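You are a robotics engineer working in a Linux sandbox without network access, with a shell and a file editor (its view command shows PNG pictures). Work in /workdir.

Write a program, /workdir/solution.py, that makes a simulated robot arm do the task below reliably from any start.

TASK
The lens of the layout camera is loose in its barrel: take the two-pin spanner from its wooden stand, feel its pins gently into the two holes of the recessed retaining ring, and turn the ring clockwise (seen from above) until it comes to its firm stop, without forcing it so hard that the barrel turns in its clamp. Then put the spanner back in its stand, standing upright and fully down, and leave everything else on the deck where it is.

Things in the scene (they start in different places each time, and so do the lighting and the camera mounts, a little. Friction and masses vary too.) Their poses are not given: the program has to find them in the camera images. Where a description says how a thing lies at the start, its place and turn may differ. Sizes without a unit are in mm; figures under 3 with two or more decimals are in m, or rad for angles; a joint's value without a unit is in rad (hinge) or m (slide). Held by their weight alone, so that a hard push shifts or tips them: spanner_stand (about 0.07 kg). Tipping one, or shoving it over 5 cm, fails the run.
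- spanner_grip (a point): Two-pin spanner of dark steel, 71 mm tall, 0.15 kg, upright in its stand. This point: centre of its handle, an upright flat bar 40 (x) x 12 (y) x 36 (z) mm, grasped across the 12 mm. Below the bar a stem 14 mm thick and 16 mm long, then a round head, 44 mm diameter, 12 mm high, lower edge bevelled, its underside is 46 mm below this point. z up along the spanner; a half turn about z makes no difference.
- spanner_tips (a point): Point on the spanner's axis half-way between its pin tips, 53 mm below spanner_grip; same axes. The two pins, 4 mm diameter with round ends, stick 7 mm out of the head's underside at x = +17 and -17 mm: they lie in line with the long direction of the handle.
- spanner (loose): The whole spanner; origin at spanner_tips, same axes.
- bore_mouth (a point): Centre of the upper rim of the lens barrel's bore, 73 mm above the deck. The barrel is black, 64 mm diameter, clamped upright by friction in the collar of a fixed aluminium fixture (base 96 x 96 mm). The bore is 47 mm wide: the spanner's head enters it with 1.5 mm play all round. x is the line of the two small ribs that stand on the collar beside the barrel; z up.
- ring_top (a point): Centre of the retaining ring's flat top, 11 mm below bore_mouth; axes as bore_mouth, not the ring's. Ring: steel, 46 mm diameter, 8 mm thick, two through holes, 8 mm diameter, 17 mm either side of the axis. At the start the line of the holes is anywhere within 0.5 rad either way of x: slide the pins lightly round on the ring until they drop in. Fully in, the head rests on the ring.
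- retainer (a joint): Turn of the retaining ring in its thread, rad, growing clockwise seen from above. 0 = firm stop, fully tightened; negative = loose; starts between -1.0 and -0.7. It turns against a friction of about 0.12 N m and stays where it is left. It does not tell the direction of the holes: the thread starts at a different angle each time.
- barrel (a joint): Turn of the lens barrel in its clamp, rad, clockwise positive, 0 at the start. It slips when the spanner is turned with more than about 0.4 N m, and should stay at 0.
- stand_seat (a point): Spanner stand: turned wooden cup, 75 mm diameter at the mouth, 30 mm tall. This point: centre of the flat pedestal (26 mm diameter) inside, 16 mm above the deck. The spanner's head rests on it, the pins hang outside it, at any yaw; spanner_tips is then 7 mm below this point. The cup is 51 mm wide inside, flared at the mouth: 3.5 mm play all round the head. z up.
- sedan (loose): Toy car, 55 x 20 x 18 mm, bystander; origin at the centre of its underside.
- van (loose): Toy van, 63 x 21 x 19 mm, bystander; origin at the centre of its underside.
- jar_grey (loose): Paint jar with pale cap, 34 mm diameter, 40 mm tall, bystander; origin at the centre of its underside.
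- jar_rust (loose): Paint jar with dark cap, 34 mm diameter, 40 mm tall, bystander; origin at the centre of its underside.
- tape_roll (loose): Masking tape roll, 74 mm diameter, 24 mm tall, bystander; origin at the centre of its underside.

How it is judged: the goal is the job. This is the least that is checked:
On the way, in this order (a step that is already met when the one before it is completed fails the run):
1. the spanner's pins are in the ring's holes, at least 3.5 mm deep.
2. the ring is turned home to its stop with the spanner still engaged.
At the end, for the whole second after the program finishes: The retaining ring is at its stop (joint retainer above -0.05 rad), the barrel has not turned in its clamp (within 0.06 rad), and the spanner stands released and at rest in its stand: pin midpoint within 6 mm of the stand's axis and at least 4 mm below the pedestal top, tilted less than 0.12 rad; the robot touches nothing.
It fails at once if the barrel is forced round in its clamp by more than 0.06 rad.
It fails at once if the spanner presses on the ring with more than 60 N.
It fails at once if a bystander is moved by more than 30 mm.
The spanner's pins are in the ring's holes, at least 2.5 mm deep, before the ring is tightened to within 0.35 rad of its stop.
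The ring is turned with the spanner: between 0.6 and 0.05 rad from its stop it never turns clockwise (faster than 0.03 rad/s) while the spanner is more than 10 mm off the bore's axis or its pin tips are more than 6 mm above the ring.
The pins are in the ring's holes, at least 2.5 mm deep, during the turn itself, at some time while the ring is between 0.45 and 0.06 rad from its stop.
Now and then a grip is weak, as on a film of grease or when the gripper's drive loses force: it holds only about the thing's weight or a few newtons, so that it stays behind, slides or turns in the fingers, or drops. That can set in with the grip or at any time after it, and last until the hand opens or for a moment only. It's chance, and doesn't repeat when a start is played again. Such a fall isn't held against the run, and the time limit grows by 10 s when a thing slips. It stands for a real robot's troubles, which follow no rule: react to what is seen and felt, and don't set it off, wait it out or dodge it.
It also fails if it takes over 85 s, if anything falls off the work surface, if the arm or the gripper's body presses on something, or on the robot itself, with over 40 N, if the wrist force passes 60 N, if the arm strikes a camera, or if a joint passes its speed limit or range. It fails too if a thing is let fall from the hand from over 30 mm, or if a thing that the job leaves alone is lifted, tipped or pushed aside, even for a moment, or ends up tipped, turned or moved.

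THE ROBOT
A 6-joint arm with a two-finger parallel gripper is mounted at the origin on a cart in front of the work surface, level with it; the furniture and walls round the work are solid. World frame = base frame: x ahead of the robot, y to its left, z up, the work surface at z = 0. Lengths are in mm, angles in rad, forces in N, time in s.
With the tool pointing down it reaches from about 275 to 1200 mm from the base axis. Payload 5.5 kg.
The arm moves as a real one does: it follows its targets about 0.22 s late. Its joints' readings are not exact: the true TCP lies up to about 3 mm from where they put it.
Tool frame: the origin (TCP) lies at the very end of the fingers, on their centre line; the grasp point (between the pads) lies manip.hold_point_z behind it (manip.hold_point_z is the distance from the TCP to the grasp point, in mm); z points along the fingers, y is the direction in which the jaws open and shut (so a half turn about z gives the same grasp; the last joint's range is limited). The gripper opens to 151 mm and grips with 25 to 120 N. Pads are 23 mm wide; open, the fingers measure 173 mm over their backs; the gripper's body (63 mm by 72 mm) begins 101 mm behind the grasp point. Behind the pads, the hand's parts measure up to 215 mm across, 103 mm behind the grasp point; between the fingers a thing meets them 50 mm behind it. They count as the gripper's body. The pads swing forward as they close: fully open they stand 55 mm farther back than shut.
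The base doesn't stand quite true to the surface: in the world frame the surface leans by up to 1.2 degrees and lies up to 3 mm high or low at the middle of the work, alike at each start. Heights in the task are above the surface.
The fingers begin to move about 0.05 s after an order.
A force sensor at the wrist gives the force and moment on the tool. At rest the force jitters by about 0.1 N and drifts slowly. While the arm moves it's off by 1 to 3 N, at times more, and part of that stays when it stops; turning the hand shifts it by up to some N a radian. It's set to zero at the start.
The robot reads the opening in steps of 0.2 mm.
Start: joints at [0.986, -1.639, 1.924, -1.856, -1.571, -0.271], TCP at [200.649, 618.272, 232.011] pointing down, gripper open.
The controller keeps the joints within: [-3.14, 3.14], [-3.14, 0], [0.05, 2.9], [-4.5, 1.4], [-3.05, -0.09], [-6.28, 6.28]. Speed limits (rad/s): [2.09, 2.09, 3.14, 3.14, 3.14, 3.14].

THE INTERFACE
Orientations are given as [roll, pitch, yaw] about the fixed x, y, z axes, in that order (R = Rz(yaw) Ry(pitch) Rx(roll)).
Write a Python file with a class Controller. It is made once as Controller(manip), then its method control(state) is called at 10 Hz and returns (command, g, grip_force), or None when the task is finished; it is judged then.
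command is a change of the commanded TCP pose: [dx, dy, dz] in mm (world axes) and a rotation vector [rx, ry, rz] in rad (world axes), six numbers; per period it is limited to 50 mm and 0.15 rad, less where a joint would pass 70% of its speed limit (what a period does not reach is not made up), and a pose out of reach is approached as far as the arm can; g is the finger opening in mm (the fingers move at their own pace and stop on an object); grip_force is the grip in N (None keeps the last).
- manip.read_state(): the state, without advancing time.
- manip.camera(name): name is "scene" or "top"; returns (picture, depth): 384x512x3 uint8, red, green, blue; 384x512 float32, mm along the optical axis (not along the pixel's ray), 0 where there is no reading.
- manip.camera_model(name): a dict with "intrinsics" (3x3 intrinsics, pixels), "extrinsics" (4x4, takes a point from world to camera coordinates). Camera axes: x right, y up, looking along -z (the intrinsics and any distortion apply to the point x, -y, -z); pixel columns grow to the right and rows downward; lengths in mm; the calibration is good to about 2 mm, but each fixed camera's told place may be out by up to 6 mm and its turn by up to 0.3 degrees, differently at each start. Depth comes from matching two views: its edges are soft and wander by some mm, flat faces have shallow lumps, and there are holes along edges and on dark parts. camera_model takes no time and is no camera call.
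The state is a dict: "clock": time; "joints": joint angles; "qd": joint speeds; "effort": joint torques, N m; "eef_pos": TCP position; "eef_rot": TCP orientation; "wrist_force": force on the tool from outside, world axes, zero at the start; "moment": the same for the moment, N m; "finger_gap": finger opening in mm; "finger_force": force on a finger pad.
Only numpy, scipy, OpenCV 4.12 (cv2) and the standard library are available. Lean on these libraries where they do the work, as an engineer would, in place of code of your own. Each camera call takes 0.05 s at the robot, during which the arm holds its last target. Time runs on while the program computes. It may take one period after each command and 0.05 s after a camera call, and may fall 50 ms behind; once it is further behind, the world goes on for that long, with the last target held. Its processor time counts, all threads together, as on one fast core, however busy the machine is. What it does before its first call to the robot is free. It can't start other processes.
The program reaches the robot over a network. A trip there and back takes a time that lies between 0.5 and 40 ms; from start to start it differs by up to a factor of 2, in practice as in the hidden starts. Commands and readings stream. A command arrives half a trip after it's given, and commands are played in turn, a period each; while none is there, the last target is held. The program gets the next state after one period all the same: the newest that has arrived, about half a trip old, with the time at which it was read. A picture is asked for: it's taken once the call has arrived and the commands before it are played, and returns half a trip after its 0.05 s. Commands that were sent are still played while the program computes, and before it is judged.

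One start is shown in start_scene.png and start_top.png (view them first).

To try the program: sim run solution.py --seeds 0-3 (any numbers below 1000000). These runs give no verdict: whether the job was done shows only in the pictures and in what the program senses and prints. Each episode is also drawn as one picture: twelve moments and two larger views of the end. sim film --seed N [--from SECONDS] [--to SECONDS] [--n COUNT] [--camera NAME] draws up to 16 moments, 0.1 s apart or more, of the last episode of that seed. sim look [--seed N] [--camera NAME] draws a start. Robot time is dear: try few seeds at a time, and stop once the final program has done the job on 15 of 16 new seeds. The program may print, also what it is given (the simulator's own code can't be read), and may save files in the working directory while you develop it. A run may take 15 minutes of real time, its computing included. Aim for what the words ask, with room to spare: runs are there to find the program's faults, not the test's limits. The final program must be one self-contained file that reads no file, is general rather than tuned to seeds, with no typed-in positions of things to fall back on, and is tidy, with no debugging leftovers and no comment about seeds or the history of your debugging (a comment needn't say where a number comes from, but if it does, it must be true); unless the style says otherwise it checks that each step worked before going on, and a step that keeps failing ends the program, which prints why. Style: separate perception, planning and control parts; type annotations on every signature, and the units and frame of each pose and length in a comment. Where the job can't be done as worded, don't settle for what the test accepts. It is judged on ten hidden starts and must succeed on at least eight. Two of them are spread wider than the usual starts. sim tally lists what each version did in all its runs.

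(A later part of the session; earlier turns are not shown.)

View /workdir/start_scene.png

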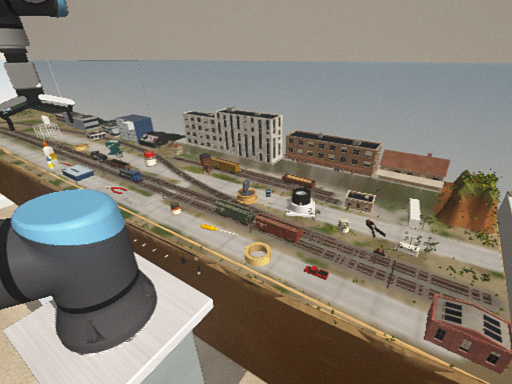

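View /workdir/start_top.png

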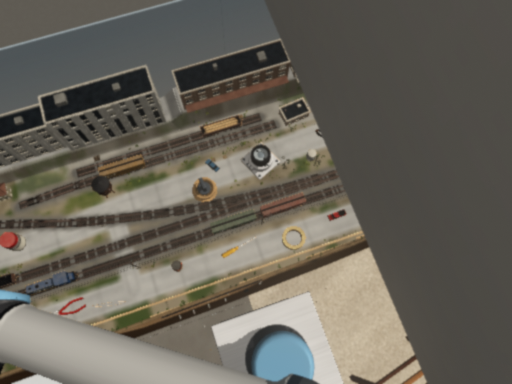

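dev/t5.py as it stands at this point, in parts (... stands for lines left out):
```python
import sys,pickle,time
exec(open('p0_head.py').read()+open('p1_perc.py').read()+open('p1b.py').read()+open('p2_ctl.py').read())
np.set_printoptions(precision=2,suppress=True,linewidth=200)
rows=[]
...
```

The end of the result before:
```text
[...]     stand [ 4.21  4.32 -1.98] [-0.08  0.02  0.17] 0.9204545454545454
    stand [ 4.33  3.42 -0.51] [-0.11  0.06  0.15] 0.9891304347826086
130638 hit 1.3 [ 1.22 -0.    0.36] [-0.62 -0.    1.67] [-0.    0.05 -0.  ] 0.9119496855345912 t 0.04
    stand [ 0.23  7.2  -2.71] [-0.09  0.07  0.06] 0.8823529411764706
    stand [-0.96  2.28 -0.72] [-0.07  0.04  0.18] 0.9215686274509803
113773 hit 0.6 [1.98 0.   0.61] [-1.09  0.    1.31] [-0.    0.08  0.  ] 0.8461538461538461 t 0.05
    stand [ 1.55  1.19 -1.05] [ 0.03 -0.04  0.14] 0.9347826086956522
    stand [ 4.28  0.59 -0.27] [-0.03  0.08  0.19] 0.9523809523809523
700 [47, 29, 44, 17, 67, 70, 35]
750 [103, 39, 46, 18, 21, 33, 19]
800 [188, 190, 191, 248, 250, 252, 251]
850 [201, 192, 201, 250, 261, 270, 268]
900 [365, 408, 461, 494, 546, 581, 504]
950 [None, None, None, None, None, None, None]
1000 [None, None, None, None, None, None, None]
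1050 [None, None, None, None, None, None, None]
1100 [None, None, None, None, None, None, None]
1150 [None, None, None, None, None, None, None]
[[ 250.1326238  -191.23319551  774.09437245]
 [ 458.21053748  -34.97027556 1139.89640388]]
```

```bash
cd /workdir/dev; python3 - <<'E'
h=open('p0_head.py').read()
h=h.replace('''class JobError(Exception):
    """A step cannot be done; the message says why."""
''','''class Setback(Exception):
    """A step has not worked; the message says why. remedy is the stage to go on with, if it is known."""

    def __init__(self, reason: str, remedy: Stage | None = None) -> None:
        super().__init__(reason)
        self.remedy = remedy
''')
h=h.replace("from collections.abc","from collections import Counter\nfrom collections.abc")
h=h.replace("from scipy.spatial.transform","from scipy.spatial import KDTree\nfrom scipy.spatial.transform")
h=h.replace("Array = np.ndarray\n","""Array = np.ndarray
Command = tuple[Array, float, float]  # change of the TCP pose (mm, rad; world axes), opening (mm), grip (N)
Steps = Generator[Command, None, Any]  # a motion: yields one command per period, may return a result
Stage = Callable[[], Steps]  # a piece of the job; its result is the next stage
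""")
h=h.replace('''    def yaw(self)''','''    def pivoted(self, rotvec: Array, pivot: Array) -> Pose:
        """Turned by a rotation vector (rad, parent axes) about a point (mm, parent frame)."""
        turned = self.turned(rotvec)
        return turned.shifted(pivot - turned.apply(self.local(pivot)))

    def yaw(self)''')
h=h.replace('''def nearest_half_turn''','''def angle_between(a: Array, b: Array) -> float:
    """Angle (rad) between two unit vectors."""
    return float(np.arccos(np.clip(a @ b, -1, 1)))


def nearest_half_turn''')
h=h.replace("PIN_LENGTH = 7.0\n","HEAD_CENTRE = np.array([0.0, 0.0, -40.0])\nPIN_LENGTH = 7.0\n")
h=h.replace("""# Stand frame, mm.
STAND_HEIGHT, SEAT_HEIGHT = 30.0, 16.0
""","""# The stand's rim and pedestal, mm above the deck.
STAND_HEIGHT, SEAT_HEIGHT = 30.0, 16.0
""")
h=h.replace("""handle and z up the spanner; "barrel" has its origin at the bore mouth and "stand" at the centre
of the stand's underside, both with z up. A pose maps points of its own frame to its parent's.""","""handle and z up the spanner; "barrel" has its origin at the bore mouth and z up. A pose maps
points of its own frame to its parent's.""")
open('p0_head.py','w').write(h)

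s=open('p1_perc.py').read().replace("JobError","Setback")
s=s.replace('''    def cloud(self) -> Array:
        """The depth readings over the work area as world points, mm."""
        rows, columns = np.nonzero(np.isfinite(self.depth))''','''    def cloud(self, area: Array = WORK_AREA, where: Array | bool = True) -> Array:
        """The depth readings of the chosen pixels over an area (world xy corners) as world points, mm."""
        rows, columns = np.nonzero(np.isfinite(self.depth) & where)''')
s=s.replace("(points[:, :2] > WORK_AREA[0]) & (points[:, :2] < WORK_AREA[1])","(points[:, :2] > area[0]) & (points[:, :2] < area[1])")
s=s.replace("GAMMA = 2.2","SURROUNDINGS = np.array([[340.0, -900.0], [1200.0, 900.0]])  # where obstacles are looked for: world xy, mm\nGAMMA = 2.2")
# the barrel is the only thing fitted by its outline
a=s.index("def silhouettes("); b=s.index("def render_depth(")
s=s[:a]+'''def outline(view: View, part: Part, pose: Pose) -> tuple[Array, Array]:
    """The corners of a part's outline in the picture, in the world (mm) and in the picture (px)."""
    corners = pose.apply(part.corners())
    pixels = view.project(corners)[:, :2].astype(np.float32)
    hull = cv2.convexHull(pixels, returnPoints=False).ravel()
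    return corners[hull], pixels[hull]


def outline_samples(view: View, part: Part, pose: Pose) -> tuple[Array, Array]:
    """World points (mm) a pixel apart on a part's outline, and their outward normals in the picture."""
    corners, pixels = outline(view, part, pose)
    sides = np.roll(pixels, -1, axis=0) - pixels
    lengths = np.linalg.norm(sides, axis=1, keepdims=True)
    ends = np.append(0, np.cumsum(lengths))
    marks = np.arange(0.5, ends[-1], 1.0)
    side = np.searchsorted(ends, marks) - 1
    share = (marks - ends[side])[:, None] / lengths[side]
    points = corners[side] + share * (np.roll(corners, -1, axis=0) - corners)[side]
    return points, (sides[:, ::-1] * [1, -1] / lengths)[side]


'''+s[b:]
s=s.replace('''def render_depth(view: View, placed: Placed, pixels: Array) -> Array:
    """Depth (mm) at which each pixel's ray meets a solid; infinite where it misses."""
    solid, pose = placed
''','''def render_depth(view: View, solid: Solid, pose: Pose, pixels: Array) -> Array:
    """Depth (mm) at which each pixel's ray meets a solid at a world pose; infinite where it misses."""
''')
a=s.index("def surface_samples("); b=s.index("def find_holes(")
s=s[:a]+'''def surface_samples(view: View, part: Part, pose: Pose) -> tuple[Array, Array]:
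    """World points (mm) on a part's visible faces, away from its edges, and the depths (mm) read there."""
    pixels = view.patch(pose.pos, 60.0)
    depth = np.nan_to_num(render_depth(view, (part,), pose, pixels), posinf=0.0)
    read = view.depth[pixels[..., 1], pixels[..., 0]]
    inner = (depth > 0) & (abs(cv2.GaussianBlur(depth, (3, 3), 0) - depth) < 1.5) & np.isfinite(read)
    return view.pose.pos + view.rays(pixels[inner].astype(float)) * depth[inner, None], read[inner]


def edge_contrast(view: View, points: Array, normals: Array) -> Array:
    """How clearly (0 to 1) the picture goes from dark inside to brighter outside at world points (mm)."""
    pixels = view.project(points)[..., :2]
    inside, outside = view.brightness(pixels - 0.8 * normals), view.brightness(pixels + 0.8 * normals)
    return np.clip(np.log((outside + 10) / (inside + 10)), 0, 1)


def fit_barrel(view: View, pose: Pose) -> Array:
    """The bore mouth (world, mm), from a rough world pose of the barrel.

    The sharp colour edges place the black barrel across the view, the depth readings along it.
    """
    edge, normals = outline_samples(view, BARREL, pose)
    steps = np.arange(-15, 15.1, 1.5)
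    shifts = np.stack(np.meshgrid(steps, steps), axis=-1).reshape(-1, 2) @ view.pose.rot[:, :2].T
    pose = pose.shifted(shifts[np.argmax(edge_contrast(view, edge + shifts[:, None], normals).mean(axis=1))])
    across = np.linspace(-1.25, 1.25, 11)  # px
    for _ in range(5):
        edge, normals = outline_samples(view, BARREL, pose)
        surface, read = surface_samples(view, BARREL, pose)
        pixels = view.project(edge)[:, :2]
        profiles = view.brightness(pixels[:, None] + across[:, None] * normals[:, None])
        light = profiles ** GAMMA
        darkness = np.clip((light[:, -1:] - light) / np.maximum(light[:, -1:] - light[:, :1], 1.0), 0, 1)
        offsets = across[0] + (darkness.sum(axis=1) - 0.5) * (across[1] - across[0])  # px, outwards
        weights = np.clip((profiles[:, -1] - profiles[:, 0] - 10) / 50, 0, 1) / 0.3  # 1/px

        def residuals(shift: Array) -> Array:
            slid = np.sum((view.project(edge + shift)[:, :2] - pixels) * normals, axis=1)
            return np.concatenate([weights * (slid - offsets), (view.project(surface + shift)[:, 2] - read) / 4])

        pose = pose.shifted(optimize.least_squares(residuals, np.zeros(3), loss="soft_l1", x_scale=8.0, ftol=1e-3).x)
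    if edge_contrast(view, edge, normals).mean() < 0.25 or np.sum(abs(view.project(surface)[:, 2] - read) < 10) < 30:
        raise Setback("the lens barrel is not seen")
    return pose.pos


'''+s[b:]
s=s.replace("covers = [outline for _, outline in silhouettes(view, [((HANDLE, STEM), spanner)])]","covers = [outline(view, part, spanner)[1] for part in (HANDLE, STEM)]")
s=s[:s.index("@dataclass\nclass Layout")].rstrip()+"\n"
open('p1_perc.py','w').write(s)
h=open('p0_head.py').read()
h=h.replace("BARREL: Solid = (Part(-33, 0, 32),)","BARREL = Part(-33, 0, 32)").replace("Placed = tuple[Solid, Pose]  # a solid and its pose in the world frame\n","")
open('p0_head.py','w').write(h)
s=open('p1b.py').read()
s=s.replace("(SPANNER, spanner), pixels","SPANNER, spanner, pixels").replace("((tips,), hand)","(tips,), hand").replace("((knuckles,), hand)","(knuckles,), hand").replace("(SPANNER, pose), self","SPANNER, pose, self")
s=s[:s.index("ANY_MOTION")].rstrip()+"\n"
s=s.replace("def match_spanner(","# Steps of the match: shifts (mm) along and turns (rad) about the spanner's own axes.\nANY_MOTION = np.diag([2.0, 2.0, 2.0, 0.06, 0.06, 0.12])\n\n\ndef match_spanner(")
open('p1b.py','w').write(s)
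E
cat > p1c.py <<'E'


@dataclass
class Layout:
    """What the first look has shown, in the world frame."""

    deck: Deck
    mouth: Array  # bore mouth, mm
    home: Pose  # the spanner standing in the middle of its stand
    holes: float | None  # heading of the line of the ring's holes, rad; None if it is not known
    first_top: View
    backdrops: dict[str, Backdrop]  # by camera
    offsets: dict[str, Array]  # by camera: added to the points it gives, mm
    head_bias: Array  # added to what find_head gives in the scene camera, mm

    def anchor(self, mouth: Array) -> None:
        """Shift everything so that the bore mouth is at the given world point (mm)."""
        shift = mouth - self.mouth
        self.mouth, self.home = mouth, self.home.shifted(shift)
        self.deck = self.deck.through(mouth, BORE_MOUTH_HEIGHT)
        self.offsets = {camera: offset + shift for camera, offset in self.offsets.items()}


def survey(top: View, scene: View) -> Layout:
    """Find the barrel, the holes and the spanner in its stand, with the arm out of the way."""
    top_cloud, scene_cloud = top.cloud(), scene.cloud()
    top_ground, scene_ground = fit_deck(top_cloud), fit_deck(scene_cloud)
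    top_map, scene_map = height_map(top_cloud, top_ground), height_map(scene_cloud, scene_ground)
    lean = Deck((top_ground.slope + scene_ground.slope) / 2, 0.0)
    up, rim_height, grip_height = lean.up(), BORE_MOUTH_HEIGHT - BALLAST, SEAT_HEIGHT + GRIP_TO_HEAD - BALLAST

    # The top camera's view of the barrel may be blocked, so it can only add to the scene camera's.
    top_misfit = profile_misfit(top_map, BARREL_PROFILE)
    scene_misfit = ndimage.minimum_filter(profile_misfit(scene_map, BARREL_PROFILE), 3)
    near, _ = best_cell(scene_misfit + 0.7 * np.minimum(top_misfit, 13))
    scene_mouth = fit_barrel(scene, upright(scene_ground.point(near, rim_height), up, 0))
    scene_mouth = scene_ground.point(scene_mouth, rim_height)
    top_mouth, holes = None, None
    near, misfit = best_cell(top_misfit)
    if misfit < 12 and np.linalg.norm(near - scene_mouth[:2]) < 25:
        centre, heading, match, evidence = find_holes(top, upright(top_ground.point(near, rim_height), up, 0))
        if match > 0.85:
            top_mouth, holes = centre, heading if evidence > 0.08 else None

    near, _ = best_cell(profile_misfit(top_map, LOADED_STAND_PROFILE)
                        + ndimage.minimum_filter(profile_misfit(scene_map, LOADED_STAND_PROFILE), 5))
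    near, heading = find_handle(top_cloud, top_ground, near)
    in_top = find_head(top, upright(top_ground.point(near, grip_height), up, heading))
    near, _ = find_handle(scene_cloud, scene_ground, near)
    in_scene = find_head(scene, upright(scene_ground.point((near + in_top.pos[:2]) / 2, grip_height), up, heading))

    # Within one camera the way from the barrel to the spanner is free of most of its calibration error.
    way, mouth = in_scene.pos - scene_mouth, scene_mouth
    if top_mouth is not None:
        top_way = in_top.pos - top_mouth
        way, mouth = top_way + 0.3 * np.clip(way - top_way, -5, 5), (top_mouth + scene_mouth) / 2
    home = upright(mouth + lean.point(way, grip_height - rim_height), up, heading)
    offsets = {"top": home.pos - in_top.pos, "scene": mouth - scene_mouth}
    backdrops = {"top": Backdrop.behind(top, in_top), "scene": Backdrop.behind(scene, in_scene)}
    return Layout(lean.through(mouth, BORE_MOUTH_HEIGHT), mouth, home, holes, top, backdrops, offsets,
                  head_bias=home.pos - in_scene.pos - offsets["scene"])


def find_in_hand(scene: View, layout: Layout, hand: Pose, held: Pose, gap: float) -> Pose:
    """The spanner's pose in the tool frame; held is where it was, gap (mm) the fingers' opening."""
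    expected, up = hand @ held, layout.deck.up()
    image = SpannerImage(scene, layout.backdrops["scene"], expected.apply(-25 * Z_AXIS), hand, gap)
    jaws = held.rot[1]  # spanner frame; between the pads it can only slide across and turn about this
    freedom = np.array([[*2 * Z_AXIS, 0, 0, 0], [*2 * np.cross(jaws, Z_AXIS), 0, 0, 0], [0, 0, 0, *0.06 * jaws]])
    guesses = [expected.turned(swing * hand.rot[:, 1]).shifted(-drop * up)
               for swing in (0, -0.35, 0.35) for drop in (0, 8, 16, 24)]
    pose, agreement = match_spanner([image], guesses, freedom)
    if agreement < 0.5:
        raise Setback("the spanner is not seen in the hand")
    if np.linalg.norm(expected.turn_to(pose)) < 0.17:  # a smaller turn cannot be told from none
        pose = expected.shifted(pose.apply(HEAD_CENTRE) - expected.apply(HEAD_CENTRE))
    return hand.inverse() @ pose.shifted(-IN_HAND_RISE * up)


def stands_in(spanner: Pose, home: Pose) -> bool:
    """Whether a seen spanner is upright and fully down in its stand; both are world poses."""
    head = home.local(spanner.apply(HEAD_CENTRE)) - HEAD_CENTRE
    return np.hypot(*head[:2]) < 12 and head[2] < 5 and angle_between(spanner.rot[:, 2], home.rot[:, 2]) < 0.22


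def find_stand(top: View, layout: Layout, seen_at_first: Array) -> Array:
    """How far (world, mm) the stand has moved from where the spanner was seen in it at first (world, mm)."""
    def plan_view(view: View, half: int) -> Array:
        """The view's woodiness in the plane of the stand's rim, 1 mm per pixel."""
        steps = np.arange(-half, half + 1.0)
        plane = np.stack([*np.meshgrid(steps, steps), np.zeros((len(steps),) * 2)], axis=-1)
        pixels = top.project(layout.deck.point(seen_at_first, STAND_HEIGHT) + plane).astype(np.float32)
        return cv2.remap(view.woodiness(), pixels[..., 0], pixels[..., 1], cv2.INTER_LINEAR)

    radius = np.hypot(*np.mgrid[-50:51, -50:51])
    ring = ((radius > 28) & (radius < 50)).astype(np.float32)
    misfit = cv2.matchTemplate(plan_view(top, 100), plan_view(layout.first_top, 50), cv2.TM_SQDIFF, mask=ring)
    return np.append(np.array(cv2.minMaxLoc(misfit)[2]) - 50.0, 0.0)


def find_loose(views: dict[str, View], layout: Layout) -> Pose:
    """The world pose of the spanner, wherever it has come to rest."""
    deck, up = layout.deck, layout.deck.up()
    points = np.vstack([view.cloud(where=(view.depth < layout.backdrops[camera].depth - 7) & (view.grey < 95))
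                        for camera, view in views.items()])
    points = points[deck.height(points) < 150]
    for _ in range(2):  # the second new dark thing is tried if the first is something else
        if len(points) < 20:
            break
        crowd = KDTree(points).query_ball_point(points, 18.0, return_length=True)
        near = np.linalg.norm(points - points[np.argmax(crowd)], axis=1) < 55
        blob, points = points[near], points[~near]
        centre, top = np.median(blob, axis=0), np.percentile(deck.height(blob), 97)
        guesses = []
        for tilt in (0.0 * X_AXIS, 0.35 * X_AXIS, 1.0 * X_AXIS, LYING_TILT * X_AXIS, 0.8 * Y_AXIS, 1.6 * Y_AXIS):
            for heading in np.arange(0, 2 * np.pi, np.pi / 8):
                pose = upright(centre, up, heading) @ Pose(np.zeros(3), np.eye(3)).turned(tilt)
                pose = pose.shifted(centre - pose.apply(-20 * Z_AXIS))
                guesses.append(pose.shifted(up * (top + 2 - deck.height(pose.apply(SPANNER_CORNERS)).max())))
        images = [SpannerImage(view, layout.backdrops[camera], centre) for camera, view in views.items()]
        pose, agreement = match_spanner(images, guesses, ANY_MOTION, keep=4)
        if agreement > 0.6:
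            return laid_flat(pose, deck)
    raise Setback("the spanner is not seen anywhere")


def laid_flat(spanner: Pose, deck: Deck) -> Pose:
    """A world pose made exact if it is close to lying on the deck on its head's rim and handle's end."""
    side = np.sign(spanner.rot[:, 1] @ deck.up())
    resting_up = spanner.rot @ [0, side * np.sin(LYING_TILT), np.cos(LYING_TILT)]
    flat = spanner.pivoted(np.cross(resting_up, deck.up()), spanner.apply(-20 * Z_AXIS))
    lowest = deck.height(flat.apply(SPANNER_CORNERS)).min()
    if angle_between(resting_up, deck.up()) > 0.3 or lowest > 7:
        return spanner
    return flat.shifted(-lowest * deck.up())


def find_obstacles(top: View, deck: Deck, spanner: Pose) -> KDTree:
    """World points (mm) of everything but the spanner that stands higher than the track."""
    points = top.cloud(SURROUNDINGS)
    heights = deck.height(points)
    return KDTree(points[(heights > 14) & (heights < 700) & (solid_distance(SPANNER, spanner.local(points)) > 9)])
E
cat > p2_plan.py <<'E'


# ======================================== Planning ========================================

PERIOD = 0.1  # s
HAND_DOWN = np.diag([1.0, -1.0, -1.0])  # tool axes in the frame of an upright thing below the hand
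GRASP = Pose(np.array([0.0, 0.0, -14.0]), HAND_DOWN)  # tool in the spanner frame: pads just short of the stem
CARRY_HEIGHT = BORE_MOUTH_HEIGHT + 91.0  # handle above the deck, mm: clears the barrel even if it has slid
WRIST = np.array([0.0, 0.0, -505.0])  # tool frame, mm
NEAREST_WRIST = 310.0  # from the base axis, mm
STEEPEST_HAND = 1.08  # from the vertical, rad
FINGER_LINK = 79.0  # mm: the pads swing on an arc of this radius


def hand_at(pos: Array, up: Array, yaw: float) -> Pose:
    """World tool pose with the TCP at pos (mm), pointing at the deck, its x axis along yaw (rad)."""
    return upright(pos, up, yaw) @ Pose(np.zeros(3), HAND_DOWN)


def at_height(pose: Pose, deck: Deck, height: float) -> Pose:
    """A world pose moved along the deck's normal to a height (mm) above the deck."""
    return pose.shifted(deck.up() * (height - deck.height(pose.pos)))


def smooth_path(start: Pose, goals: Sequence[Pose], speed: float) -> list[Pose]:
    """One world tool pose per period through the goals, corners rounded; speed is the mean, mm/s."""
    legs, begin, end = [], 0.0, 0.0
    for a, b in zip([start, *goals], goals):
        shift, turn = b.pos - a.pos, a.turn_to(b)
        length = float(np.linalg.norm(shift))
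        wrist_way = float(np.linalg.norm(b.apply(WRIST) - a.apply(WRIST)))
        duration = max(0.2, max(length, wrist_way) / speed, np.sqrt(length / 150), np.linalg.norm(turn) / 0.95)
        begin = end - 0.35 * min(duration, end - begin)
        end = begin + duration
        legs.append((begin, duration, shift, turn))
    path = []
    for tick in range(1, int(np.ceil(end / PERIOD - 1e-9)) + 1):
        pose = start
        for begin, duration, shift, turn in legs:
            share = np.clip((tick * PERIOD - begin) / duration, 0, 1)
            share *= share * (3 - 2 * share)
            pose = pose.turned(share * turn).shifted(share * shift)
        path.append(pose)
    return path


def straightened(hand: Pose, up: Array) -> Pose:
    """A world tool pose turned the shortest way to point at the deck."""
    return hand.turned(Rotation.align_vectors([-up], [hand.rot[:, 2]])[0].as_rotvec())


def pad_setback(gap: float) -> float:
    """How far (mm) the fingertips stand behind the TCP at an opening (mm)."""
    return FINGER_LINK - np.sqrt(FINGER_LINK ** 2 - (gap / 2) ** 2)


def clearance(hand: Pose, opening: float, obstacles: KDTree) -> float:
    """Room (mm) between the obstacles and hand and wrist, at a world tool pose and opening (mm)."""
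    if np.hypot(*hand.apply(WRIST)[:2]) < NEAREST_WRIST:
        return -np.inf
    half, back = opening / 2, pad_setback(opening)
    finger = [(x, half + 4, z - back, 5) for x in (-7, 7) for z in (-5, -15, -25)]
    finger += [(0, half + 12, -45, 16), (0, half + 16, -80, 22)]
    balls = np.array([(x, side * y, z, r) for x, y, z, r in finger for side in (-1, 1)]  # tool frame: centre, radius
                     + [(0, 0, z, 48) for z in (-140, -190, -240)] + [(0, 0, z, 62) for z in range(-300, -570, -65)])
    return float(np.min(obstacles.query(hand.apply(balls[:, :3]))[0] - balls[:, 3]))


@dataclass(frozen=True)
class Grasp:
    """A way to take hold of the handle."""

    tool: Pose  # in the spanner frame
    width: float  # between the pads, mm

    def opening(self) -> float:
        """Opening (mm) of the fingers on the way in and out."""
        return self.width + 22.0


USUAL_GRASP = Grasp(GRASP, 2 * HANDLE.half_y)


def plan_rescue(spanner: Pose, deck: Deck, obstacles: KDTree, hand: Pose) -> Grasp:
    """A grasp of a fallen spanner (world pose) with which it can be stood up; hand is the present tool pose.

    The hand comes in aslant if need be, so that the righting is shared between taking and putting down.
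    """
    up, options = deck.up(), []
    for jaws, width in ((Y_AXIS, 2 * HANDLE.half_y), (X_AXIS, 2 * HANDLE.half_x)):
        tips = np.array([[x, y, -pad_setback(width)] for x in (-PAD_HALF_WIDTH, PAD_HALF_WIDTH)
                         for y in (-width / 2 - FINGER_THICKNESS, width / 2 + FINGER_THICKNESS)])
        for slant in np.arange(-1.5, 1.51, 0.1):
            tool = Pose(-4 * Z_AXIS, np.column_stack([np.cross(Z_AXIS, jaws), jaws, -Z_AXIS])).turned(slant * jaws)
            tool = tool.shifted(tool.rot[:, 2] * (8 + pad_setback(width)))
            world = spanner @ tool
            tilt = angle_between(-world.rot[:, 2], up)
            if tilt > 0.85 or abs(world.rot[:, 1] @ up) > 0.75:
                continue
            retreat = max(0.0, 3.0 - deck.height(world.apply(tips)).min()) / np.cos(tilt)
            if retreat > 13:
                continue
            grasp = Grasp(tool.shifted(-retreat * tool.rot[:, 2]), width)
            room = min(clearance((spanner @ grasp.tool).shifted(-way * world.rot[:, 2]), grasp.opening(), obstacles)
                       for way in (0, 20))
            cost = 6 * tilt + 5 * abs(slant) + 20 * max(0.0, abs(slant) - 1.3) + 0.3 * retreat + 0.1 * width
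            if room > -2:
                options.append((cost - min(room, 10.0), grasp))
    if not options:
        raise Setback("there is no room to take hold of the fallen spanner")
    grasp = min(options, key=lambda option: option[0])[1]
    mirrored = Grasp(grasp.tool.turned(np.pi * grasp.tool.rot[:, 2]), grasp.width)
    return min((grasp, mirrored), key=lambda g: np.linalg.norm(hand.turn_to(spanner @ g.tool)))


def plan_righting(home: Pose, grasp: Grasp, obstacles: KDTree, hand: Pose) -> Pose:
    """The world pose in its stand at which to let go of a rescued spanner; hand is the present tool pose.

    A slanted hand leans sideways as seen from the base, where the wrist stays high. If it would
    lean too far, the spanner is let go a little tilted and tips upright on the pedestal.
    """
    up, behind = home.rot[:, 2], -grasp.tool.rot[:, 2]
    slant = angle_between(behind, Z_AXIS)
    outwards = np.append(home.pos[:2], 0) / np.hypot(*home.pos[:2])
    options = []
    for heading in np.arange(0, 2 * np.pi, np.pi / 12):
        spanner = upright(home.pos, up, heading)
        leaning = np.cross(up, spanner.rot @ behind) / max(np.sin(slant), 1e-6)
        spanner = spanner.pivoted(-max(0.0, slant - STEEPEST_HAND) * leaning, spanner.apply(HEAD_CENTRE))
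        goal = spanner @ grasp.tool
        room = clearance(goal.shifted(8 * up), grasp.opening(), obstacles)
        if abs(goal.rot[:, 2] @ outwards) < 0.4 and room > -2:
            turn = np.linalg.norm(straightened(hand, up).turn_to(straightened(goal, up)))
            options.append((turn + 1.5 * goal.rot[1, 2] - 0.2 * min(room, 15.0), spanner))
    if not options:
        raise Setback("there is no room to stand the spanner up")
    return min(options, key=lambda option: option[0])[1]
E
cat > p3_ctl.py <<'E'


# ======================================== Control =========================================

SENSOR_TO_TCP = 390.0  # mm along the tool's z axis
GRIP_FORCE = 70.0  # N
SPANNER_WEIGHT = 1.5  # N
TOUCH = 2.5  # N: a force that counts as contact
BUMP = 14.0  # N: a rise in force that stops a free move


class Arm:
    """The robot's readings and commanded pose, and its basic motions."""

    def __init__(self, state: dict[str, Any]) -> None:
        self.force_zero, self.moment_zero = np.zeros(3), np.zeros(3)  # N and N m, world axes
        self.tared_weight = 0.0  # N that hung in the hand at the last tare
        self.sense(state)
        self.target = self.pose  # commanded tool pose, world
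        self.opening, self.grip_force = self.gap, 25.0  # commanded, mm and N

    def sense(self, state: dict[str, Any]) -> None:
        self.pose = Pose(np.array(state["eef_pos"]), Rotation.from_euler("xyz", state["eef_rot"]).as_matrix())  # world
        self.force = state["wrist_force"] - self.force_zero  # N, world axes
        self.moment = state["moment"] - self.moment_zero  # N m, world axes
        self.gap, self.pad_force = float(state["finger_gap"]), float(state["finger_force"])  # mm, N
        self.last_joint = float(state["joints"][5])  # rad

    def tip_force(self) -> Array:
        """Force (N, world axes) at the fingertips. Across the tool it comes from the moment, which drifts less."""
        axis = self.pose.rot[:, 2]
        return np.cross(self.moment, axis) / (SENSOR_TO_TCP / 1000) + axis * (self.force @ axis)

    def twist(self) -> float:
        """Moment (N m) that resists turning the downward tool clockwise, seen from above."""
        return float(-self.moment @ self.pose.rot[:, 2])

    def holds_something(self) -> bool:
        return self.opening == 0 and self.gap > 4

    def grips_firmly(self, width: float) -> bool:
        """Whether the pads press with their force on a thing of this width (mm)."""
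        return width - 6 < self.gap < width + 0.5 and self.pad_force > 0.5 * self.grip_force

    def handy_yaw(self, heading: float) -> float:
        """heading (rad) or its opposite: near the present yaw, leaning to the last joint's mid-range."""
        return nearest_half_turn(heading, self.pose.yaw() + 0.3 * self.last_joint)

    def give_way(self, up: Array) -> Array:
        """Level world shift (mm) for one period that relieves the force from the side."""
        force = self.tip_force()
        side = force - up * (force @ up)
        size = float(np.linalg.norm(side))
        return side / max(size, 1e-6) * min(0.04 * max(size - 0.4, 0.0), 0.4)

    def step(self, target: Pose) -> Steps:
        """Command a world tool pose for one period."""
        change = np.concatenate([target.pos - self.target.pos, self.target.turn_to(target)])
        self.target = target
        yield change, self.opening, self.grip_force

    def wait(self, seconds: float) -> Steps:
        for _ in range(round(seconds / PERIOD)):
            yield from self.step(self.target)

    def move(self, *goals: Pose, speed: float = 280.0) -> Steps:
        """Pass through world tool poses at speed (mm/s); stop at a bump or if the load is lost."""
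        limit, loaded = np.linalg.norm(self.force) + BUMP, self.holds_something()
        for pose in smooth_path(self.target, goals, speed):
            yield from self.step(pose)
            yield from self.stop_if_bumped(limit)
            if loaded and not self.holds_something():
                raise Setback("the spanner has left the fingers")

    def stop_if_bumped(self, limit: float) -> Steps:
        """Spring back from a force above limit (N)."""
        size = np.linalg.norm(self.force)
        if size > limit:
            yield from self.step(self.pose.shifted(4.0 * self.force / size))
            yield from self.wait(0.4)
            self.target = self.pose
            raise Setback("the hand has bumped into something")

    def arrive(self, *goals: Pose, speed: float = 280.0) -> Steps:
        """Move, then wait until the arm is there, making up any way that its limits have cut off."""
        limit = np.linalg.norm(self.force) + BUMP
        for _ in range(3):
            yield from self.move(*goals, speed=speed)
            for _ in range(10):
                yield from self.wait(PERIOD)
                yield from self.stop_if_bumped(limit)
                if (np.linalg.norm(self.pose.pos - self.target.pos) < 0.35
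                        and np.linalg.norm(self.pose.turn_to(self.target)) < 0.005):
                    return
            self.target, goals, speed = self.pose, goals[-1:], 100.0
        raise Setback("the arm does not reach its target")

    def mean_load(self) -> Steps:
        """Returns the force (N) and moment (N m), world axes, averaged over three periods."""
        loads = []
        for _ in range(3):
            yield from self.wait(PERIOD)
            loads.append((self.force, self.moment))
        return np.mean(loads, axis=0)

    def tare(self, weight: float = 0.0) -> Steps:
        """Take the present load as zero; weight (N) is what hangs in the hand."""
        force, moment = yield from self.mean_load()
        self.force_zero, self.moment_zero = self.force_zero + force, self.moment_zero + moment
        self.force, self.moment, self.tared_weight = self.force - force, self.moment - moment, weight

    def weigh(self) -> Steps:
        """Returns the weight (N) that hangs in the hand."""
        force, _ = yield from self.mean_load()
        return self.tared_weight - force[2]

    def set_fingers(self, opening: float, force: float = 25.0) -> Steps:
        """Order an opening (mm) and grip force (N), and wait until the fingers have stopped."""
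        self.opening, self.grip_force = opening, force
        yield from self.wait(0.2)
        for _ in range(15):
            before = self.gap
            yield from self.wait(PERIOD)
            if abs(self.gap - before) < 0.3:
                return

    def grip(self, width: float) -> Steps:
        """Close slowly on a thing of this width (mm), then squeeze. Returns whether the grip is firm."""
        while self.opening > width + 1:
            self.opening = max(self.opening - 4, width)
            yield from self.wait(PERIOD)
        yield from self.set_fingers(0.0, GRIP_FORCE)
        return self.grips_firmly(width)

    def lower(self, up: Array, distance: float, speed: float) -> Steps:
        """Go down by up to distance (mm) at speed (mm/s), giving way sideways.

        Returns whether it has met something; the hand then rests lightly on it.
        """
        floor = self.target.pos @ up - distance
        while self.target.pos @ up > floor:
            if self.force @ up > TOUCH:
                yield from self.step(self.target.shifted(up * ((self.pose.pos - self.target.pos) @ up)))
                if self.force @ up > TOUCH:  # a real contact outlasts the arm's lag, a glitch does not
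                    return True
            yield from self.step(self.target.shifted(self.give_way(up) - up * speed * PERIOD))
        return False

    def lean(self, up: Array) -> Array:
        """World shift (mm) for one period that keeps a light downward push and gives way sideways."""
        push = self.force @ up
        return self.give_way(up) - up * (0.22 if push < 1.2 else 0.014 * (3.2 - push))


def feel_barrel(arm: Arm, layout: Layout) -> Steps:
    """Touch the barrel's rim and sides lightly. Returns the bore mouth (world, mm).

    The cameras and the arm disagree by several times the bore's play; this ties them together.
    """
    up, mouth, radius = layout.deck.up(), layout.mouth, BARREL.half_x
    yaw = nearest_half_turn(layout.home.yaw() + np.pi / 2, arm.pose.yaw())
    over_rim = hand_at(mouth + 9 * up, up, yaw)
    over_rim = over_rim.shifted(over_rim.rot[:, 1] * (radius + BORE_RADIUS) / 2)
    yield from arm.set_fingers(0.0)
    yield from arm.arrive(over_rim.shifted(35 * up), over_rim)
    yield from arm.tare()
    if not (yield from arm.lower(up, 19.0, 3.5)):
        raise Setback("the barrel's rim is not where it was seen")
    mouth = mouth + up * ((arm.pose.pos - mouth) @ up)
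    yield from arm.move(arm.target.shifted(6 * up))
    wide = 2 * radius + 26
    arm.opening = wide
    yield from arm.move(hand_at(mouth + 6 * up, up, yaw))
    for jaws in (yaw, yaw - np.pi / 2):
        yield from arm.arrive(hand_at(mouth - 21 * up, up, jaws), speed=40.0)
        yield from arm.tare()
        while abs(arm.tip_force() @ arm.pose.rot[:, 1]) < 0.8 and arm.pad_force < 0.5:
            if arm.opening < 2 * radius - 3:
                raise Setback("the barrel's sides are not where they were seen")
            arm.opening -= 1.2
            yield from arm.wait(PERIOD)
        arm.opening = arm.gap
        across, side = arm.pose.rot[:, 1], np.sign(arm.tip_force() @ arm.pose.rot[:, 1])
        yield from arm.wait(0.2)
        centre = arm.pose.pos + side * across * (arm.gap / 2 - radius)  # towards the finger that touches
        mouth = mouth + across * ((centre - mouth) @ across)
        arm.opening = wide
        yield from arm.wait(PERIOD)
    return mouth


# ======================================== The job =========================================

MAX_FAILURES = 4  # of any one stage
PINS_IN = 3.4  # mm of the head above the ring: lower than this, the pins are in the holes
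ON_RIM = 9.3  # mm of the head above the ring: higher than this, it has not entered the bore
DRIVING = 0.07  # N m: a twist that shows that the pins drive the ring
RING_FRICTION = 0.13  # N m, until it has been measured
STOP_RISE, STOP_TWIST = 0.07, 0.26  # N m: the stop is a rise above the friction, or this much in all
FREE_TURN, LONGEST_TURN = 0.53, 1.3  # rad: the ring turns at least the first, and never the second
FAST_TURN, SLOW_TURN = 0.2, 0.05  # rad/s


class Job:
    """The stages of the job. Each returns the next stage, or raises a Setback."""

    def __init__(self, manip: Any, arm: Arm) -> None:
        self.manip, self.arm = manip, arm
        self.park = arm.pose  # world tool pose that leaves both cameras a free view
        self.layout: Layout
        self.up = Z_AXIS  # the deck's normal, world
        self.first_seen = np.zeros(3)  # where the spanner stood at the start, world, mm
        self.resting: Pose  # world pose of the spanner when it was last seen in its stand
        self.put_down: Pose  # world pose at which to let go of it in its stand
        self.grasp = USUAL_GRASP
        self.held = GRASP.inverse()  # the spanner in the tool frame
        self.engaged = False  # whether the pins are known to be down in the holes
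        self.turned = 0.0  # how far the ring has been turned, rad
        self.met_stop_early = False
        self.tight = False

    def run(self) -> Steps:
        stage: Stage | None = self.locate
        failures: Counter[Stage] = Counter()
        while stage is not None:
            try:
                stage = yield from stage()
            except Setback as setback:
                failures[stage] += 1
                if failures[stage] == MAX_FAILURES:
                    print(f"Stopped, because this keeps happening: {setback}.")
                    return
                print(f"Setback: {setback}.")
                stage = setback.remedy or (self.locate if stage == self.locate else self.recover)
        print("The ring is at its stop and the spanner is back in its stand.")

    # ----- helpers

    def picture(self, camera: str, frames: int) -> View:
        return View([self.manip.camera(camera) for _ in range(frames)], self.manip.camera_model(camera))

    def look(self, camera: str) -> View:
        """A new view, tied to the arm's own world frame."""
        view = self.picture(camera, 2)
        view.pose = view.pose.shifted(self.layout.offsets[camera])
        return view

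    def seated(self, yaw: float) -> Pose:
        """World pose of the spanner resting on the ring with its pins along yaw (rad)."""
        return upright(self.layout.mouth + (GRIP_TO_HEAD - RING_DEPTH) * self.up, self.up, yaw)

    def head_above(self, spanner: Pose) -> float:
        """Height (mm) of the held spanner's head above that of a spanner at a world pose."""
        return float(((self.arm.pose @ self.held).apply(HEAD_CENTRE) - spanner.apply(HEAD_CENTRE)) @ self.up)

    def head_above_ring(self) -> float:
        return self.head_above(self.seated(0.0))

    def carrying(self, spanner: Pose) -> Pose:
        """World tool pose that carries the spanner high above a world pose of it."""
        return at_height(spanner, self.layout.deck, CARRY_HEIGHT) @ self.held.inverse()

    def raised(self, height: float) -> Pose:
        """The commanded world tool pose, raised to a height (mm) above the deck unless it is higher."""
        deck = self.layout.deck
        return at_height(self.arm.target, deck, max(height, deck.height(self.arm.target.pos)))

    def stand_aside(self) -> Steps:
        """Take the empty hand up and out of the cameras' way."""
        arm = self.arm
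        if np.linalg.norm(arm.target.pos - self.park.pos) > 5:
            high = straightened(arm.target, Z_AXIS).shifted(Z_AXIS * max(0.0, 170.0 - arm.target.pos[2]))
            aside = hand_at(self.park.pos, Z_AXIS, nearest_half_turn(self.park.yaw(), high.yaw() + 0.5 * arm.last_joint))
            yield from arm.move(arm.target.shifted(45 * Z_AXIS), high, aside, speed=330.0)
            yield from arm.wait(0.4)
            arm.target = arm.pose

    def reach_for(self, hand: Pose) -> Steps:
        """Bring the open fingers round the handle, to a world tool pose."""
        arm, before = self.arm, hand.shifted(-48 * hand.rot[:, 2])
        far = np.linalg.norm((arm.target.pos - before.pos)[:2]) > 25
        if far:
            yield from arm.move(self.raised(100.0), at_height(before, self.layout.deck,
                                                              max(110.0, self.layout.deck.height(before.pos))))
        arm.opening = self.grasp.opening()
        if far or hand.local(arm.target.pos)[2] < -20:
            yield from arm.move(before)
        yield from arm.arrive(hand, speed=55.0)

    def take_hold(self, remedy: Stage) -> Steps:
        """Grip the handle between the open fingers."""
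        yield from self.arm.tare()
        if not (yield from self.arm.grip(self.grasp.width)):
            missed = abs(self.arm.gap - self.grasp.width) > 6
            yield from self.arm.set_fingers(self.grasp.opening())
            raise Setback("the fingers have missed the handle") if missed else Setback("the grip is weak", remedy)
        self.held = self.grasp.tool.inverse()

    def lift_off(self, remedy: Stage) -> Steps:
        """Lift a little and check that the spanner comes along."""
        arm = self.arm
        yield from arm.move(arm.target.shifted(7 * self.up))
        yield from arm.wait(0.4)
        weight = yield from arm.weigh()
        if weight < 0.55 * SPANNER_WEIGHT or not arm.grips_firmly(self.grasp.width):
            yield from arm.set_fingers(self.grasp.opening())
            raise Setback("the grip does not carry the spanner", remedy)

    def check_in_hand(self) -> Steps:
        """Look at the held spanner. Returns how far (mm, its own frame) its head has moved in the hand."""
        arm = self.arm
        yield from arm.tare(SPANNER_WEIGHT)
        if not arm.holds_something():
            raise Setback("the spanner has left the fingers")
        seen = find_in_hand(self.look("scene"), self.layout, arm.pose, self.held, self.grasp.width)
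        moved = self.held.local(seen.apply(HEAD_CENTRE)) - HEAD_CENTRE
        if np.hypot(*moved[:2]) > 4.5 or np.linalg.norm(self.held.turn_to(seen)) > 0.1:
            self.held = seen
        else:  # sideways, and in part up and down, so small a change is the camera's own error
            self.held = self.held.shifted(self.held.rot[:, 2] * moved[2] * (1.0 if abs(moved[2]) > 3.5 else 0.5))
        return moved

    def turn_step(self, angle: float, shift: Array) -> Steps:
        """Turn clockwise by angle (rad) about the bore's axis and shift (mm, world), for one period."""
        arm, before = self.arm, self.arm.pose
        yield from arm.step(arm.target.pivoted(-angle * self.up, self.layout.mouth).shifted(shift))
        if abs(arm.twist()) > DRIVING:
            self.turned -= before.turn_to(arm.pose) @ self.up

    def halt_turn(self, back: float) -> Steps:
        """Cancel the turn that the lagging arm has still to make, and go back by a further angle (rad)."""
        yield from self.turn_step(-back - self.arm.target.turn_to(self.arm.pose) @ self.up, np.zeros(3))

    def check_grip_in_bore(self) -> Steps:
        """If the grip has gone weak, slacken the pins in their holes and grip again."""
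        arm = self.arm
        if not arm.grips_firmly(self.grasp.width):
            yield from self.halt_turn(0.06 + np.clip((arm.gap - self.grasp.width) / (2 * PAD_HALF_WIDTH), 0, 0.08))
            raise Setback("the grip has gone weak in the bore", self.grip_in_bore)

    def slide_round(self, angle: float) -> Steps:
        """Slide the pins clockwise by angle (rad) on the ring, lightly. Returns whether they have dropped in."""
        arm, caught = self.arm, 0
        while abs(angle) > 1e-6:
            yield from self.check_grip_in_bore()
            caught = caught + 1 if abs(arm.twist()) > DRIVING + 0.015 and arm.force @ self.up > 2 else 0
            if self.head_above_ring() < PINS_IN - 0.5 or caught > 8:
                return True
            sinking = arm.force @ self.up < 1.2 or abs(arm.twist()) > DRIVING
            turn = np.sign(angle) * min(abs(angle), (0.1 if sinking else 1.0) * FAST_TURN * PERIOD)
            angle -= turn
            yield from self.turn_step(turn, arm.lean(self.up))
        return False

    def enter_bore(self) -> Steps:
        """Lower the head into the bore until it or its pins meet the ring."""
        arm = self.arm
        for sidestep in (3.0, -6.0, 9.0, -12.0, None):  # mm along the handle, the one way the grip does not centre it
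            if not (yield from arm.lower(self.up, self.head_above_ring() + 5.0, 3.3)):
                raise Setback("the spanner slides in the fingers", self.grip_in_bore)
            for _ in range(12):
                if self.head_above_ring() < ON_RIM:
                    return
                yield from arm.step(arm.target.shifted(arm.lean(self.up)))
            if sidestep is not None:
                lifted = arm.target.shifted(4 * self.up)
                yield from arm.arrive(lifted, lifted.shifted(sidestep * lifted.rot[:, 0]))
        raise Setback("the head does not enter the bore", self.put_in_stand)

    # ----- stages

    def locate(self) -> Steps:
        yield from self.stand_aside()
        self.layout = survey(self.picture("top", 3), self.picture("scene", 3))
        self.layout.anchor((yield from feel_barrel(self.arm, self.layout)))
        self.up, self.resting, self.first_seen = self.layout.deck.up(), self.layout.home, self.layout.home.pos
        return self.take_from_stand

    def take_from_stand(self) -> Steps:
        self.grasp, self.engaged = USUAL_GRASP, False
        self.put_down = upright(self.resting.pos, self.up, self.arm.handy_yaw(self.resting.yaw()))
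        yield from self.reach_for(self.put_down @ GRASP)
        yield from self.take_hold(self.take_from_stand)
        yield from self.lift_off(self.take_from_stand)
        return self.engage

    def engage(self) -> Steps:
        """Carry the spanner to the barrel and feel its pins into the holes."""
        arm, holes = self.arm, self.layout.holes
        self.engaged = False
        seat = self.seated(arm.pose.yaw() if holes is None else arm.handy_yaw(holes))
        yield from arm.arrive(self.carrying(arm.target @ self.held), self.carrying(seat))
        moved = yield from self.check_in_hand()
        if np.hypot(*moved[:2]) > 6 or self.held.pos[2] > 0 or angle_between(-self.held.rot[:, 2], Z_AXIS) > 0.1:
            raise Setback("the spanner has slipped in the fingers", self.put_in_stand)
        yield from arm.move(seat.shifted((RING_DEPTH + PIN_LENGTH + 2.5) * self.up) @ self.held.inverse())
        yield from arm.wait(0.3)
        yield from self.enter_bore()
        if self.head_above_ring() > PINS_IN:
            for angle in ((np.pi,) if holes is None else (-0.3, np.pi)):
                if (yield from self.slide_round(angle)):
                    break
            else:
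                raise Setback("the pins do not find the holes", self.put_in_stand)
            yield from self.halt_turn(0.0)
            if not (yield from arm.lower(self.up, max(self.head_above_ring(), 0.0) + 6.0, 3.0)):
                raise Setback("the spanner slides in the fingers", self.grip_in_bore)
        self.engaged = True
        yield from arm.step(arm.target.shifted(0.8 * self.up))  # the head just clear of the ring
        return self.tighten

    def tighten(self) -> Steps:
        """Turn the ring until the twist rises at its stop."""
        arm, idle, twists = self.arm, 0.0, [RING_FRICTION] * 6
        while self.turned < LONGEST_TURN:
            self.layout.holes = arm.pose.yaw() + 0.1  # the pins lie against the holes' leading walls
            yield from self.check_grip_in_bore()
            stop = min(np.median(twists[-12:]) + STOP_RISE, STOP_TWIST)
            if arm.twist() > stop:
                yield from self.halt_turn(0.003)
                if arm.twist() > stop - 0.02:  # a real stop outlasts the arm's lag, a glitch does not
                    break
            turn = (FAST_TURN if self.turned < FREE_TURN and not self.met_stop_early else SLOW_TURN) * PERIOD
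            if arm.twist() > DRIVING:
                twists, idle = twists + [arm.twist()], 0.0
            elif (idle := idle + turn) > 0.45:
                self.layout.holes = None
                raise Setback("the pins do not drive the ring", self.lift_from_bore)
            relief = 0.01 * max(arm.force @ self.up - 3.0, 0.0) * self.up
            yield from self.turn_step(turn, arm.give_way(self.up) + relief)
        yield from arm.move(arm.target.pivoted(0.1 * self.up, self.layout.mouth))
        yield from arm.wait(0.2)
        if self.turned >= LONGEST_TURN:
            raise Setback("the ring turns on without a stop", self.lift_from_bore)
        if self.turned < FREE_TURN and not self.met_stop_early:
            self.met_stop_early = True
            raise Setback("the ring sticks sooner than its stop can be", self.lift_from_bore)
        self.tight = True
        return self.lift_from_bore

    def grip_in_bore(self) -> Steps:
        """Let go of the spanner where the bore keeps it upright, and grip it afresh."""
        arm = self.arm
        yield from arm.set_fingers(self.grasp.opening() - 6)
        spare = 0.0 if self.engaged else 4.0  # mm: it may stand on its pins
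        yield from arm.arrive(self.seated(arm.target.yaw()).shifted(spare * self.up) @ GRASP, speed=30.0)
        yield from self.take_hold(self.grip_in_bore)
        if self.engaged and not self.tight:
            yield from arm.step(arm.target.shifted(0.8 * self.up))
            return self.tighten
        return self.lift_from_bore

    def lift_from_bore(self) -> Steps:
        yield from self.lift_off(self.grip_in_bore)
        return self.put_in_stand if self.tight else self.engage

    def put_in_stand(self) -> Steps:
        arm, goal = self.arm, self.put_down
        self.engaged = False
        lifted, over = self.carrying(arm.target @ self.held), self.carrying(goal)
        slanted = self.grasp is not USUAL_GRASP
        by_way_of = [straightened(lifted, self.up), straightened(over, self.up)] if slanted else []
        yield from arm.arrive(lifted, *by_way_of, over)
        moved = yield from self.check_in_hand()
        sure = not slanted and np.hypot(*moved[:2]) < 4.5 and np.linalg.norm((self.held @ GRASP).pos[:2]) < 1
        hand = goal @ self.held.inverse()
        yield from arm.move(hand.shifted(36 * self.up), hand.shifted((8.0 if sure else 25.0) * self.up), speed=110.0)
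        yield from arm.wait(0.4)
        yield from arm.lower(self.up, self.head_above(goal) + 6.0, 3.0 if sure else 5.0)
        for _ in range(20):  # the stand's flare guides it the rest of the way
            if self.head_above(goal) < (7.0 if slanted else 4.0):
                break
            yield from arm.step(arm.target.shifted(arm.lean(self.up)))
        yield from arm.wait(0.2)
        left = arm.pose @ self.held
        yield from arm.set_fingers(self.grasp.opening())
        yield from arm.move(arm.target.shifted(-(50 if slanted else 62) * arm.target.rot[:, 2]), speed=100.0)
        if slanted:
            yield from arm.move(straightened(self.raised(130.0), self.up))
        yield from arm.wait(0.3)

        scene = self.look("scene")
        expected = upright(self.layout.deck.point(left.apply(HEAD_CENTRE), SEAT_HEIGHT + GRIP_TO_HEAD), self.up, left.yaw())
        image = SpannerImage(scene, self.layout.backdrops["scene"], expected.apply(-20 * Z_AXIS), arm.pose, arm.gap)
        seen, agreement = match_spanner([image], [expected], ANY_MOTION)
        if agreement < 0.6 or not stands_in(seen, expected):
            raise Setback("the spanner is not seen standing in its stand")
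        if self.tight:
            return None
        self.resting = find_head(scene, expected).shifted(self.layout.head_bias)
        return self.take_from_stand

    def recover(self) -> Steps:
        """Put the spanner away if it still hangs in the hand; look for it if not."""
        arm = self.arm
        if arm.holds_something():
            yield from arm.arrive(self.raised(CARRY_HEIGHT - 15))
            try:
                yield from self.check_in_hand()
                return self.put_in_stand
            except Setback:
                if arm.pad_force > 0.5 * arm.grip_force:
                    return self.put_in_stand
        return self.search

    def search(self) -> Steps:
        """Find the spanner with both cameras and, unless it stands in its stand, pick it up."""
        arm, layout = self.arm, self.layout
        yield from self.stand_aside()
        views = {camera: self.look(camera) for camera in ("top", "scene")}
        stand = self.first_seen + find_stand(views["top"], layout, self.first_seen)
        layout.home = Pose(layout.deck.point(stand, SEAT_HEIGHT + GRIP_TO_HEAD), layout.home.rot)
        spanner = find_loose(views, layout)
        if stands_in(spanner, layout.home):
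            self.resting = find_head(views["top"], upright(layout.home.pos, self.up, spanner.yaw()))
            return None if self.tight else self.take_from_stand
        obstacles = find_obstacles(views["top"], layout.deck, spanner)
        self.grasp = plan_rescue(spanner, layout.deck, obstacles, arm.pose)
        hand = spanner @ self.grasp.tool
        self.put_down = plan_righting(layout.home, self.grasp, obstacles, hand)
        yield from self.reach_for(hand)
        yield from self.take_hold(self.search)
        yield from self.lift_off(self.search)
        return self.put_in_stand


class Controller:
    """The robot's entry point: runs the job one period at a time."""

    def __init__(self, manip: Any) -> None:
        self.arm = Arm(manip.read_state())
        self.steps = Job(manip, self.arm).run()

    def control(self, state: dict[str, Any]) -> Command | None:
        self.arm.sense(state)
        return next(self.steps, None)
E
python3 - <<'E'
s=open('p1_perc.py').read()
s=s.replace('''    def up(self) -> Array:
''','''    def through(self, point: Array, height: float) -> Deck:
        """The parallel deck above which a world point (mm) has the given height (mm)."""
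        return Deck(self.slope, self.level + float(self.height(point)) - height)

    def up(self) -> Array:
        """Its unit normal, world axes."""
''')
s=s.replace('''    def brightness(''','''    def woodiness(self) -> Array:
        """How warm each pixel's colour is: high on the stand, and much the same in light and shadow."""
        red, _, blue = np.moveaxis(self.colour, -1, 0)
        return (red - blue) / (red + blue + 10)

    def brightness(''')
s=s.replace('''    red, _, blue = np.moveaxis(view.colour, -1, 0)
    woodiness = (red - blue) / (red + blue + 10)  # much the same in light and in shadow
''','''    woodiness = view.woodiness()
''')
s=s.replace("-> tuple[Array, float, float]:\n    \"\"\"Match a drawing","-> tuple[Array, float, float, float]:\n    \"\"\"Match a drawing")
s=s.replace("""(world, rad) and how
    much the holes add to the match (0 to 1).""","""(world, rad), how
    good the match is and how much the holes add to it (both 0 to 1).""")
s=s.replace("    return mouth.apply(np.append(holed.x[:2], 0)), mouth.yaw() + holed.x[2], 1 - holed.cost / plain.cost","""    match = 1 - np.var(holed.fun) / np.var(grey[used])
    return mouth.apply(np.append(holed.x[:2], 0)), mouth.yaw() + holed.x[2], match, 1 - holed.cost / plain.cost""")
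s=s.replace("CELL = 4.0","IN_HAND_RISE = 1.9  # mm by which the soft pictures put a held spanner too high\nCELL = 4.0")
open('p1_perc.py','w').write(s)
h=open('p0_head.py').read()
h=h.replace("GRIP_TO_HEAD = 46.0","SPANNER_CORNERS = np.vstack([part.corners() for part in SPANNER])\nLYING_TILT = 1.87  # rad from upright when it lies on its head's rim and its handle's end\nGRIP_TO_HEAD = 46.0")
open('p0_head.py','w').write(h)
E
cat > hook.py <<'E'

# ---- development logger
import pickle as _pk, time as _tm
np.set_printoptions(precision=2,suppress=True,linewidth=200)
_LOG={'rows':[],'pics':[],'notes':[]}; _T=[0.]; _N=[0]; _J=[None]
def note(*a):
    _LOG['notes'].append((_T[0],a)); print('%.1f'%_T[0],*[round(float(x),3) if isinstance(x,(float,np.floating)) else x for x in a])
def _l(s,camera,frames):
    fr=[s.manip.camera(camera) for _ in range(frames)]; m=s.manip.camera_model(camera); _J[0]=s
    if not _N[0]: _N[0]=int(abs(m['extrinsics'][0,3])*1000); print('log',_N[0])
    _pk.dump((_T[0],camera,fr,m,s.arm.pose.pos,s.arm.pose.rot),open(f'/workdir/data/p{_N[0]}_{len(_LOG["pics"])}.pkl','wb')); _LOG['pics'].append(_T[0])
    return View(fr,m)
Job.picture=_l
def _wrap(name,post):
    f=getattr(Job,name)
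    def g(s,*a):
        r=yield from f(s,*a)
        note(name,*post(s,r)); return r
    setattr(Job,name,g)
_wrap('locate',lambda s,r:(s.layout.mouth,s.layout.offsets,s.layout.home.pos,s.layout.holes))
_wrap('take_from_stand',lambda s,r:(s.resting.pos,))
_wrap('check_in_hand',lambda s,r:(r,s.held.pos))
_wrap('enter_bore',lambda s,r:(s.head_above_ring(),))
_wrap('slide_round',lambda s,r:(r,s.head_above_ring(),))
_wrap('tighten',lambda s,r:(s.turned,'peak',max(x[13] for x in _LOG['rows'][-40:])))
_wrap('grip_in_bore',lambda s,r:())
_wrap('put_in_stand',lambda s,r:())
_wrap('search',lambda s,r:(s.layout.home.pos-s.first_seen,s.grasp.width,s.grasp.tool.pos,s.grasp.tool.rot[:,2]))
_w=Arm.weigh
def _w2(s):
    r=yield from _w(s); note('weight',r); return r
Arm.weigh=_w2
_si=stands_in
def stands_in(a,b):
    note('stands_in',b.local(a.apply(HEAD_CENTRE))-HEAD_CENTRE,angle_between(a.rot[:,2],b.rot[:,2])); return _si(a,b)
_in=Setback.__init__
def _in2(s,*a): note('!!',a[0]); _in(s,*a)
Setback.__init__=_in2
_ctl=Controller.control
def _c(s,st):
    a=s.arm; _T[0]=st['clock']
    try: r=_ctl(s,st)
    except Exception:
        import traceback; print(traceback.format_exc()); r=None
    _LOG['rows'].append([float(x) for x in [_T[0],*a.pose.pos,a.pose.yaw(),*(a.target.pos-a.pose.pos),*a.force,*a.tip_force()[:2],a.twist(),a.gap,a.pad_force,st['wrist_force'][2]]])
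    if r is None or len(_LOG['rows'])%5==0: _pk.dump(_LOG,open(f'/workdir/data/r{_N[0]}.pkl','wb'))
    return r
Controller.control=_c
E
cat > build.sh <<'E'
cd /workdir/dev; cat p0_head.py p1_perc.py p1b.py p1c.py p2_plan.py p3_ctl.py > ../solution.py; cat ../solution.py hook.py > run.py
E
sh build.sh; cat > t4.py <<'E'
import sys; sys.path.insert(0,'..')
import solution; from solution import *
from v import load
np.set_printoptions(precision=2,suppress=True,linewidth=200)
fh=solution.find_holes
def f(*a):
    r=fh(*a); print('   ',np.array(r[2:]),end=' '); return r
solution.find_holes=f
for i in range(12):
    d=load(i)
    V={c:View(d[c][:3],d[c+'_m']) for c in ('top','scene')}
    L=survey(V['top'],V['scene']); print(L.mouth,L.home.pos,L.holes,L.head_bias,L.offsets['scene'])
E
python3 t4.py
```

```text
    [0.97 0.75] [ 596.15 -135.37   75.02] [610.71 118.48  66.46] 2.7088945022463315 [ 0.3  -0.53 -0.71] [0.77 1.03 0.4 ]
    [0.95 0.64] [ 597.97 -100.85   71.58] [602.64 109.7   62.75] 0.47036697189677784 [1.31 1.41 0.02] [-3.23  3.95 -1.08]
    [0.96 0.54] [ 589.89 -258.06   72.94] [624.75 226.24  67.48] 2.45989874128573 [ 2.3   1.18 -0.73] [ 2.94 -1.72  2.72]
    [0.95 0.71] [ 600.75 -272.74   75.34] [576.11 150.3   65.22] 2.9355457840784123 [ 1.39  0.23 -0.14] [-0.91 -3.08  3.56]
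    [0.95 0.72] [ 606.28 -195.77   71.71] [561.18 322.23  63.22] 2.310573659542497 [ 3.77 -0.52  0.29] [-3.14 -0.69 -1.2 ]
    [0.95 0.69] [602.45 -52.48  69.6 ] [569.65 147.56  59.07] 2.7068314894728607 [1.4  1.25 0.17] [-1.68 -2.37 -2.37]
    [0.95 0.73] [ 589.21 -174.97   76.21] [560.5   96.33  65.97] 2.8403795801338094 [-0.42  0.41 -0.44] [-1.02 -2.48  0.46]
    [0.95 0.71] [ 588.65 -175.32   73.23] [555.8   29.51  63.11] 2.939049244330281 [-0.46  0.59 -0.18] [1.94 0.41 2.61]
    [0.96 0.78] [581.84  -0.13  73.86] [586.83 128.91  63.7 ] 0.37310814503568535 [1.98 1.57 0.22] [-3.34 -2.1  -0.6 ]
    [0.95 0.7 ] [ 580.35 -150.77   74.75] [587.39 194.54  66.84] 0.7555701360475704 [ 1.03  0.43 -0.87] [ 4.27 -0.69 -0.79]
    [0.96 0.67] [ 584.85 -196.93   70.8 ] [581.27 126.66  63.11] 2.9331609058654298 [1.06 2.7  0.2 ] [ 0.06 -0.61 -5.67]
    [0.92 0.15] [ 580.77 -127.86   70.21] [609.69 100.18  60.94] 2.2108526355157045 [1.3  1.31 0.06] [-2.46 -1.03  0.44]
```

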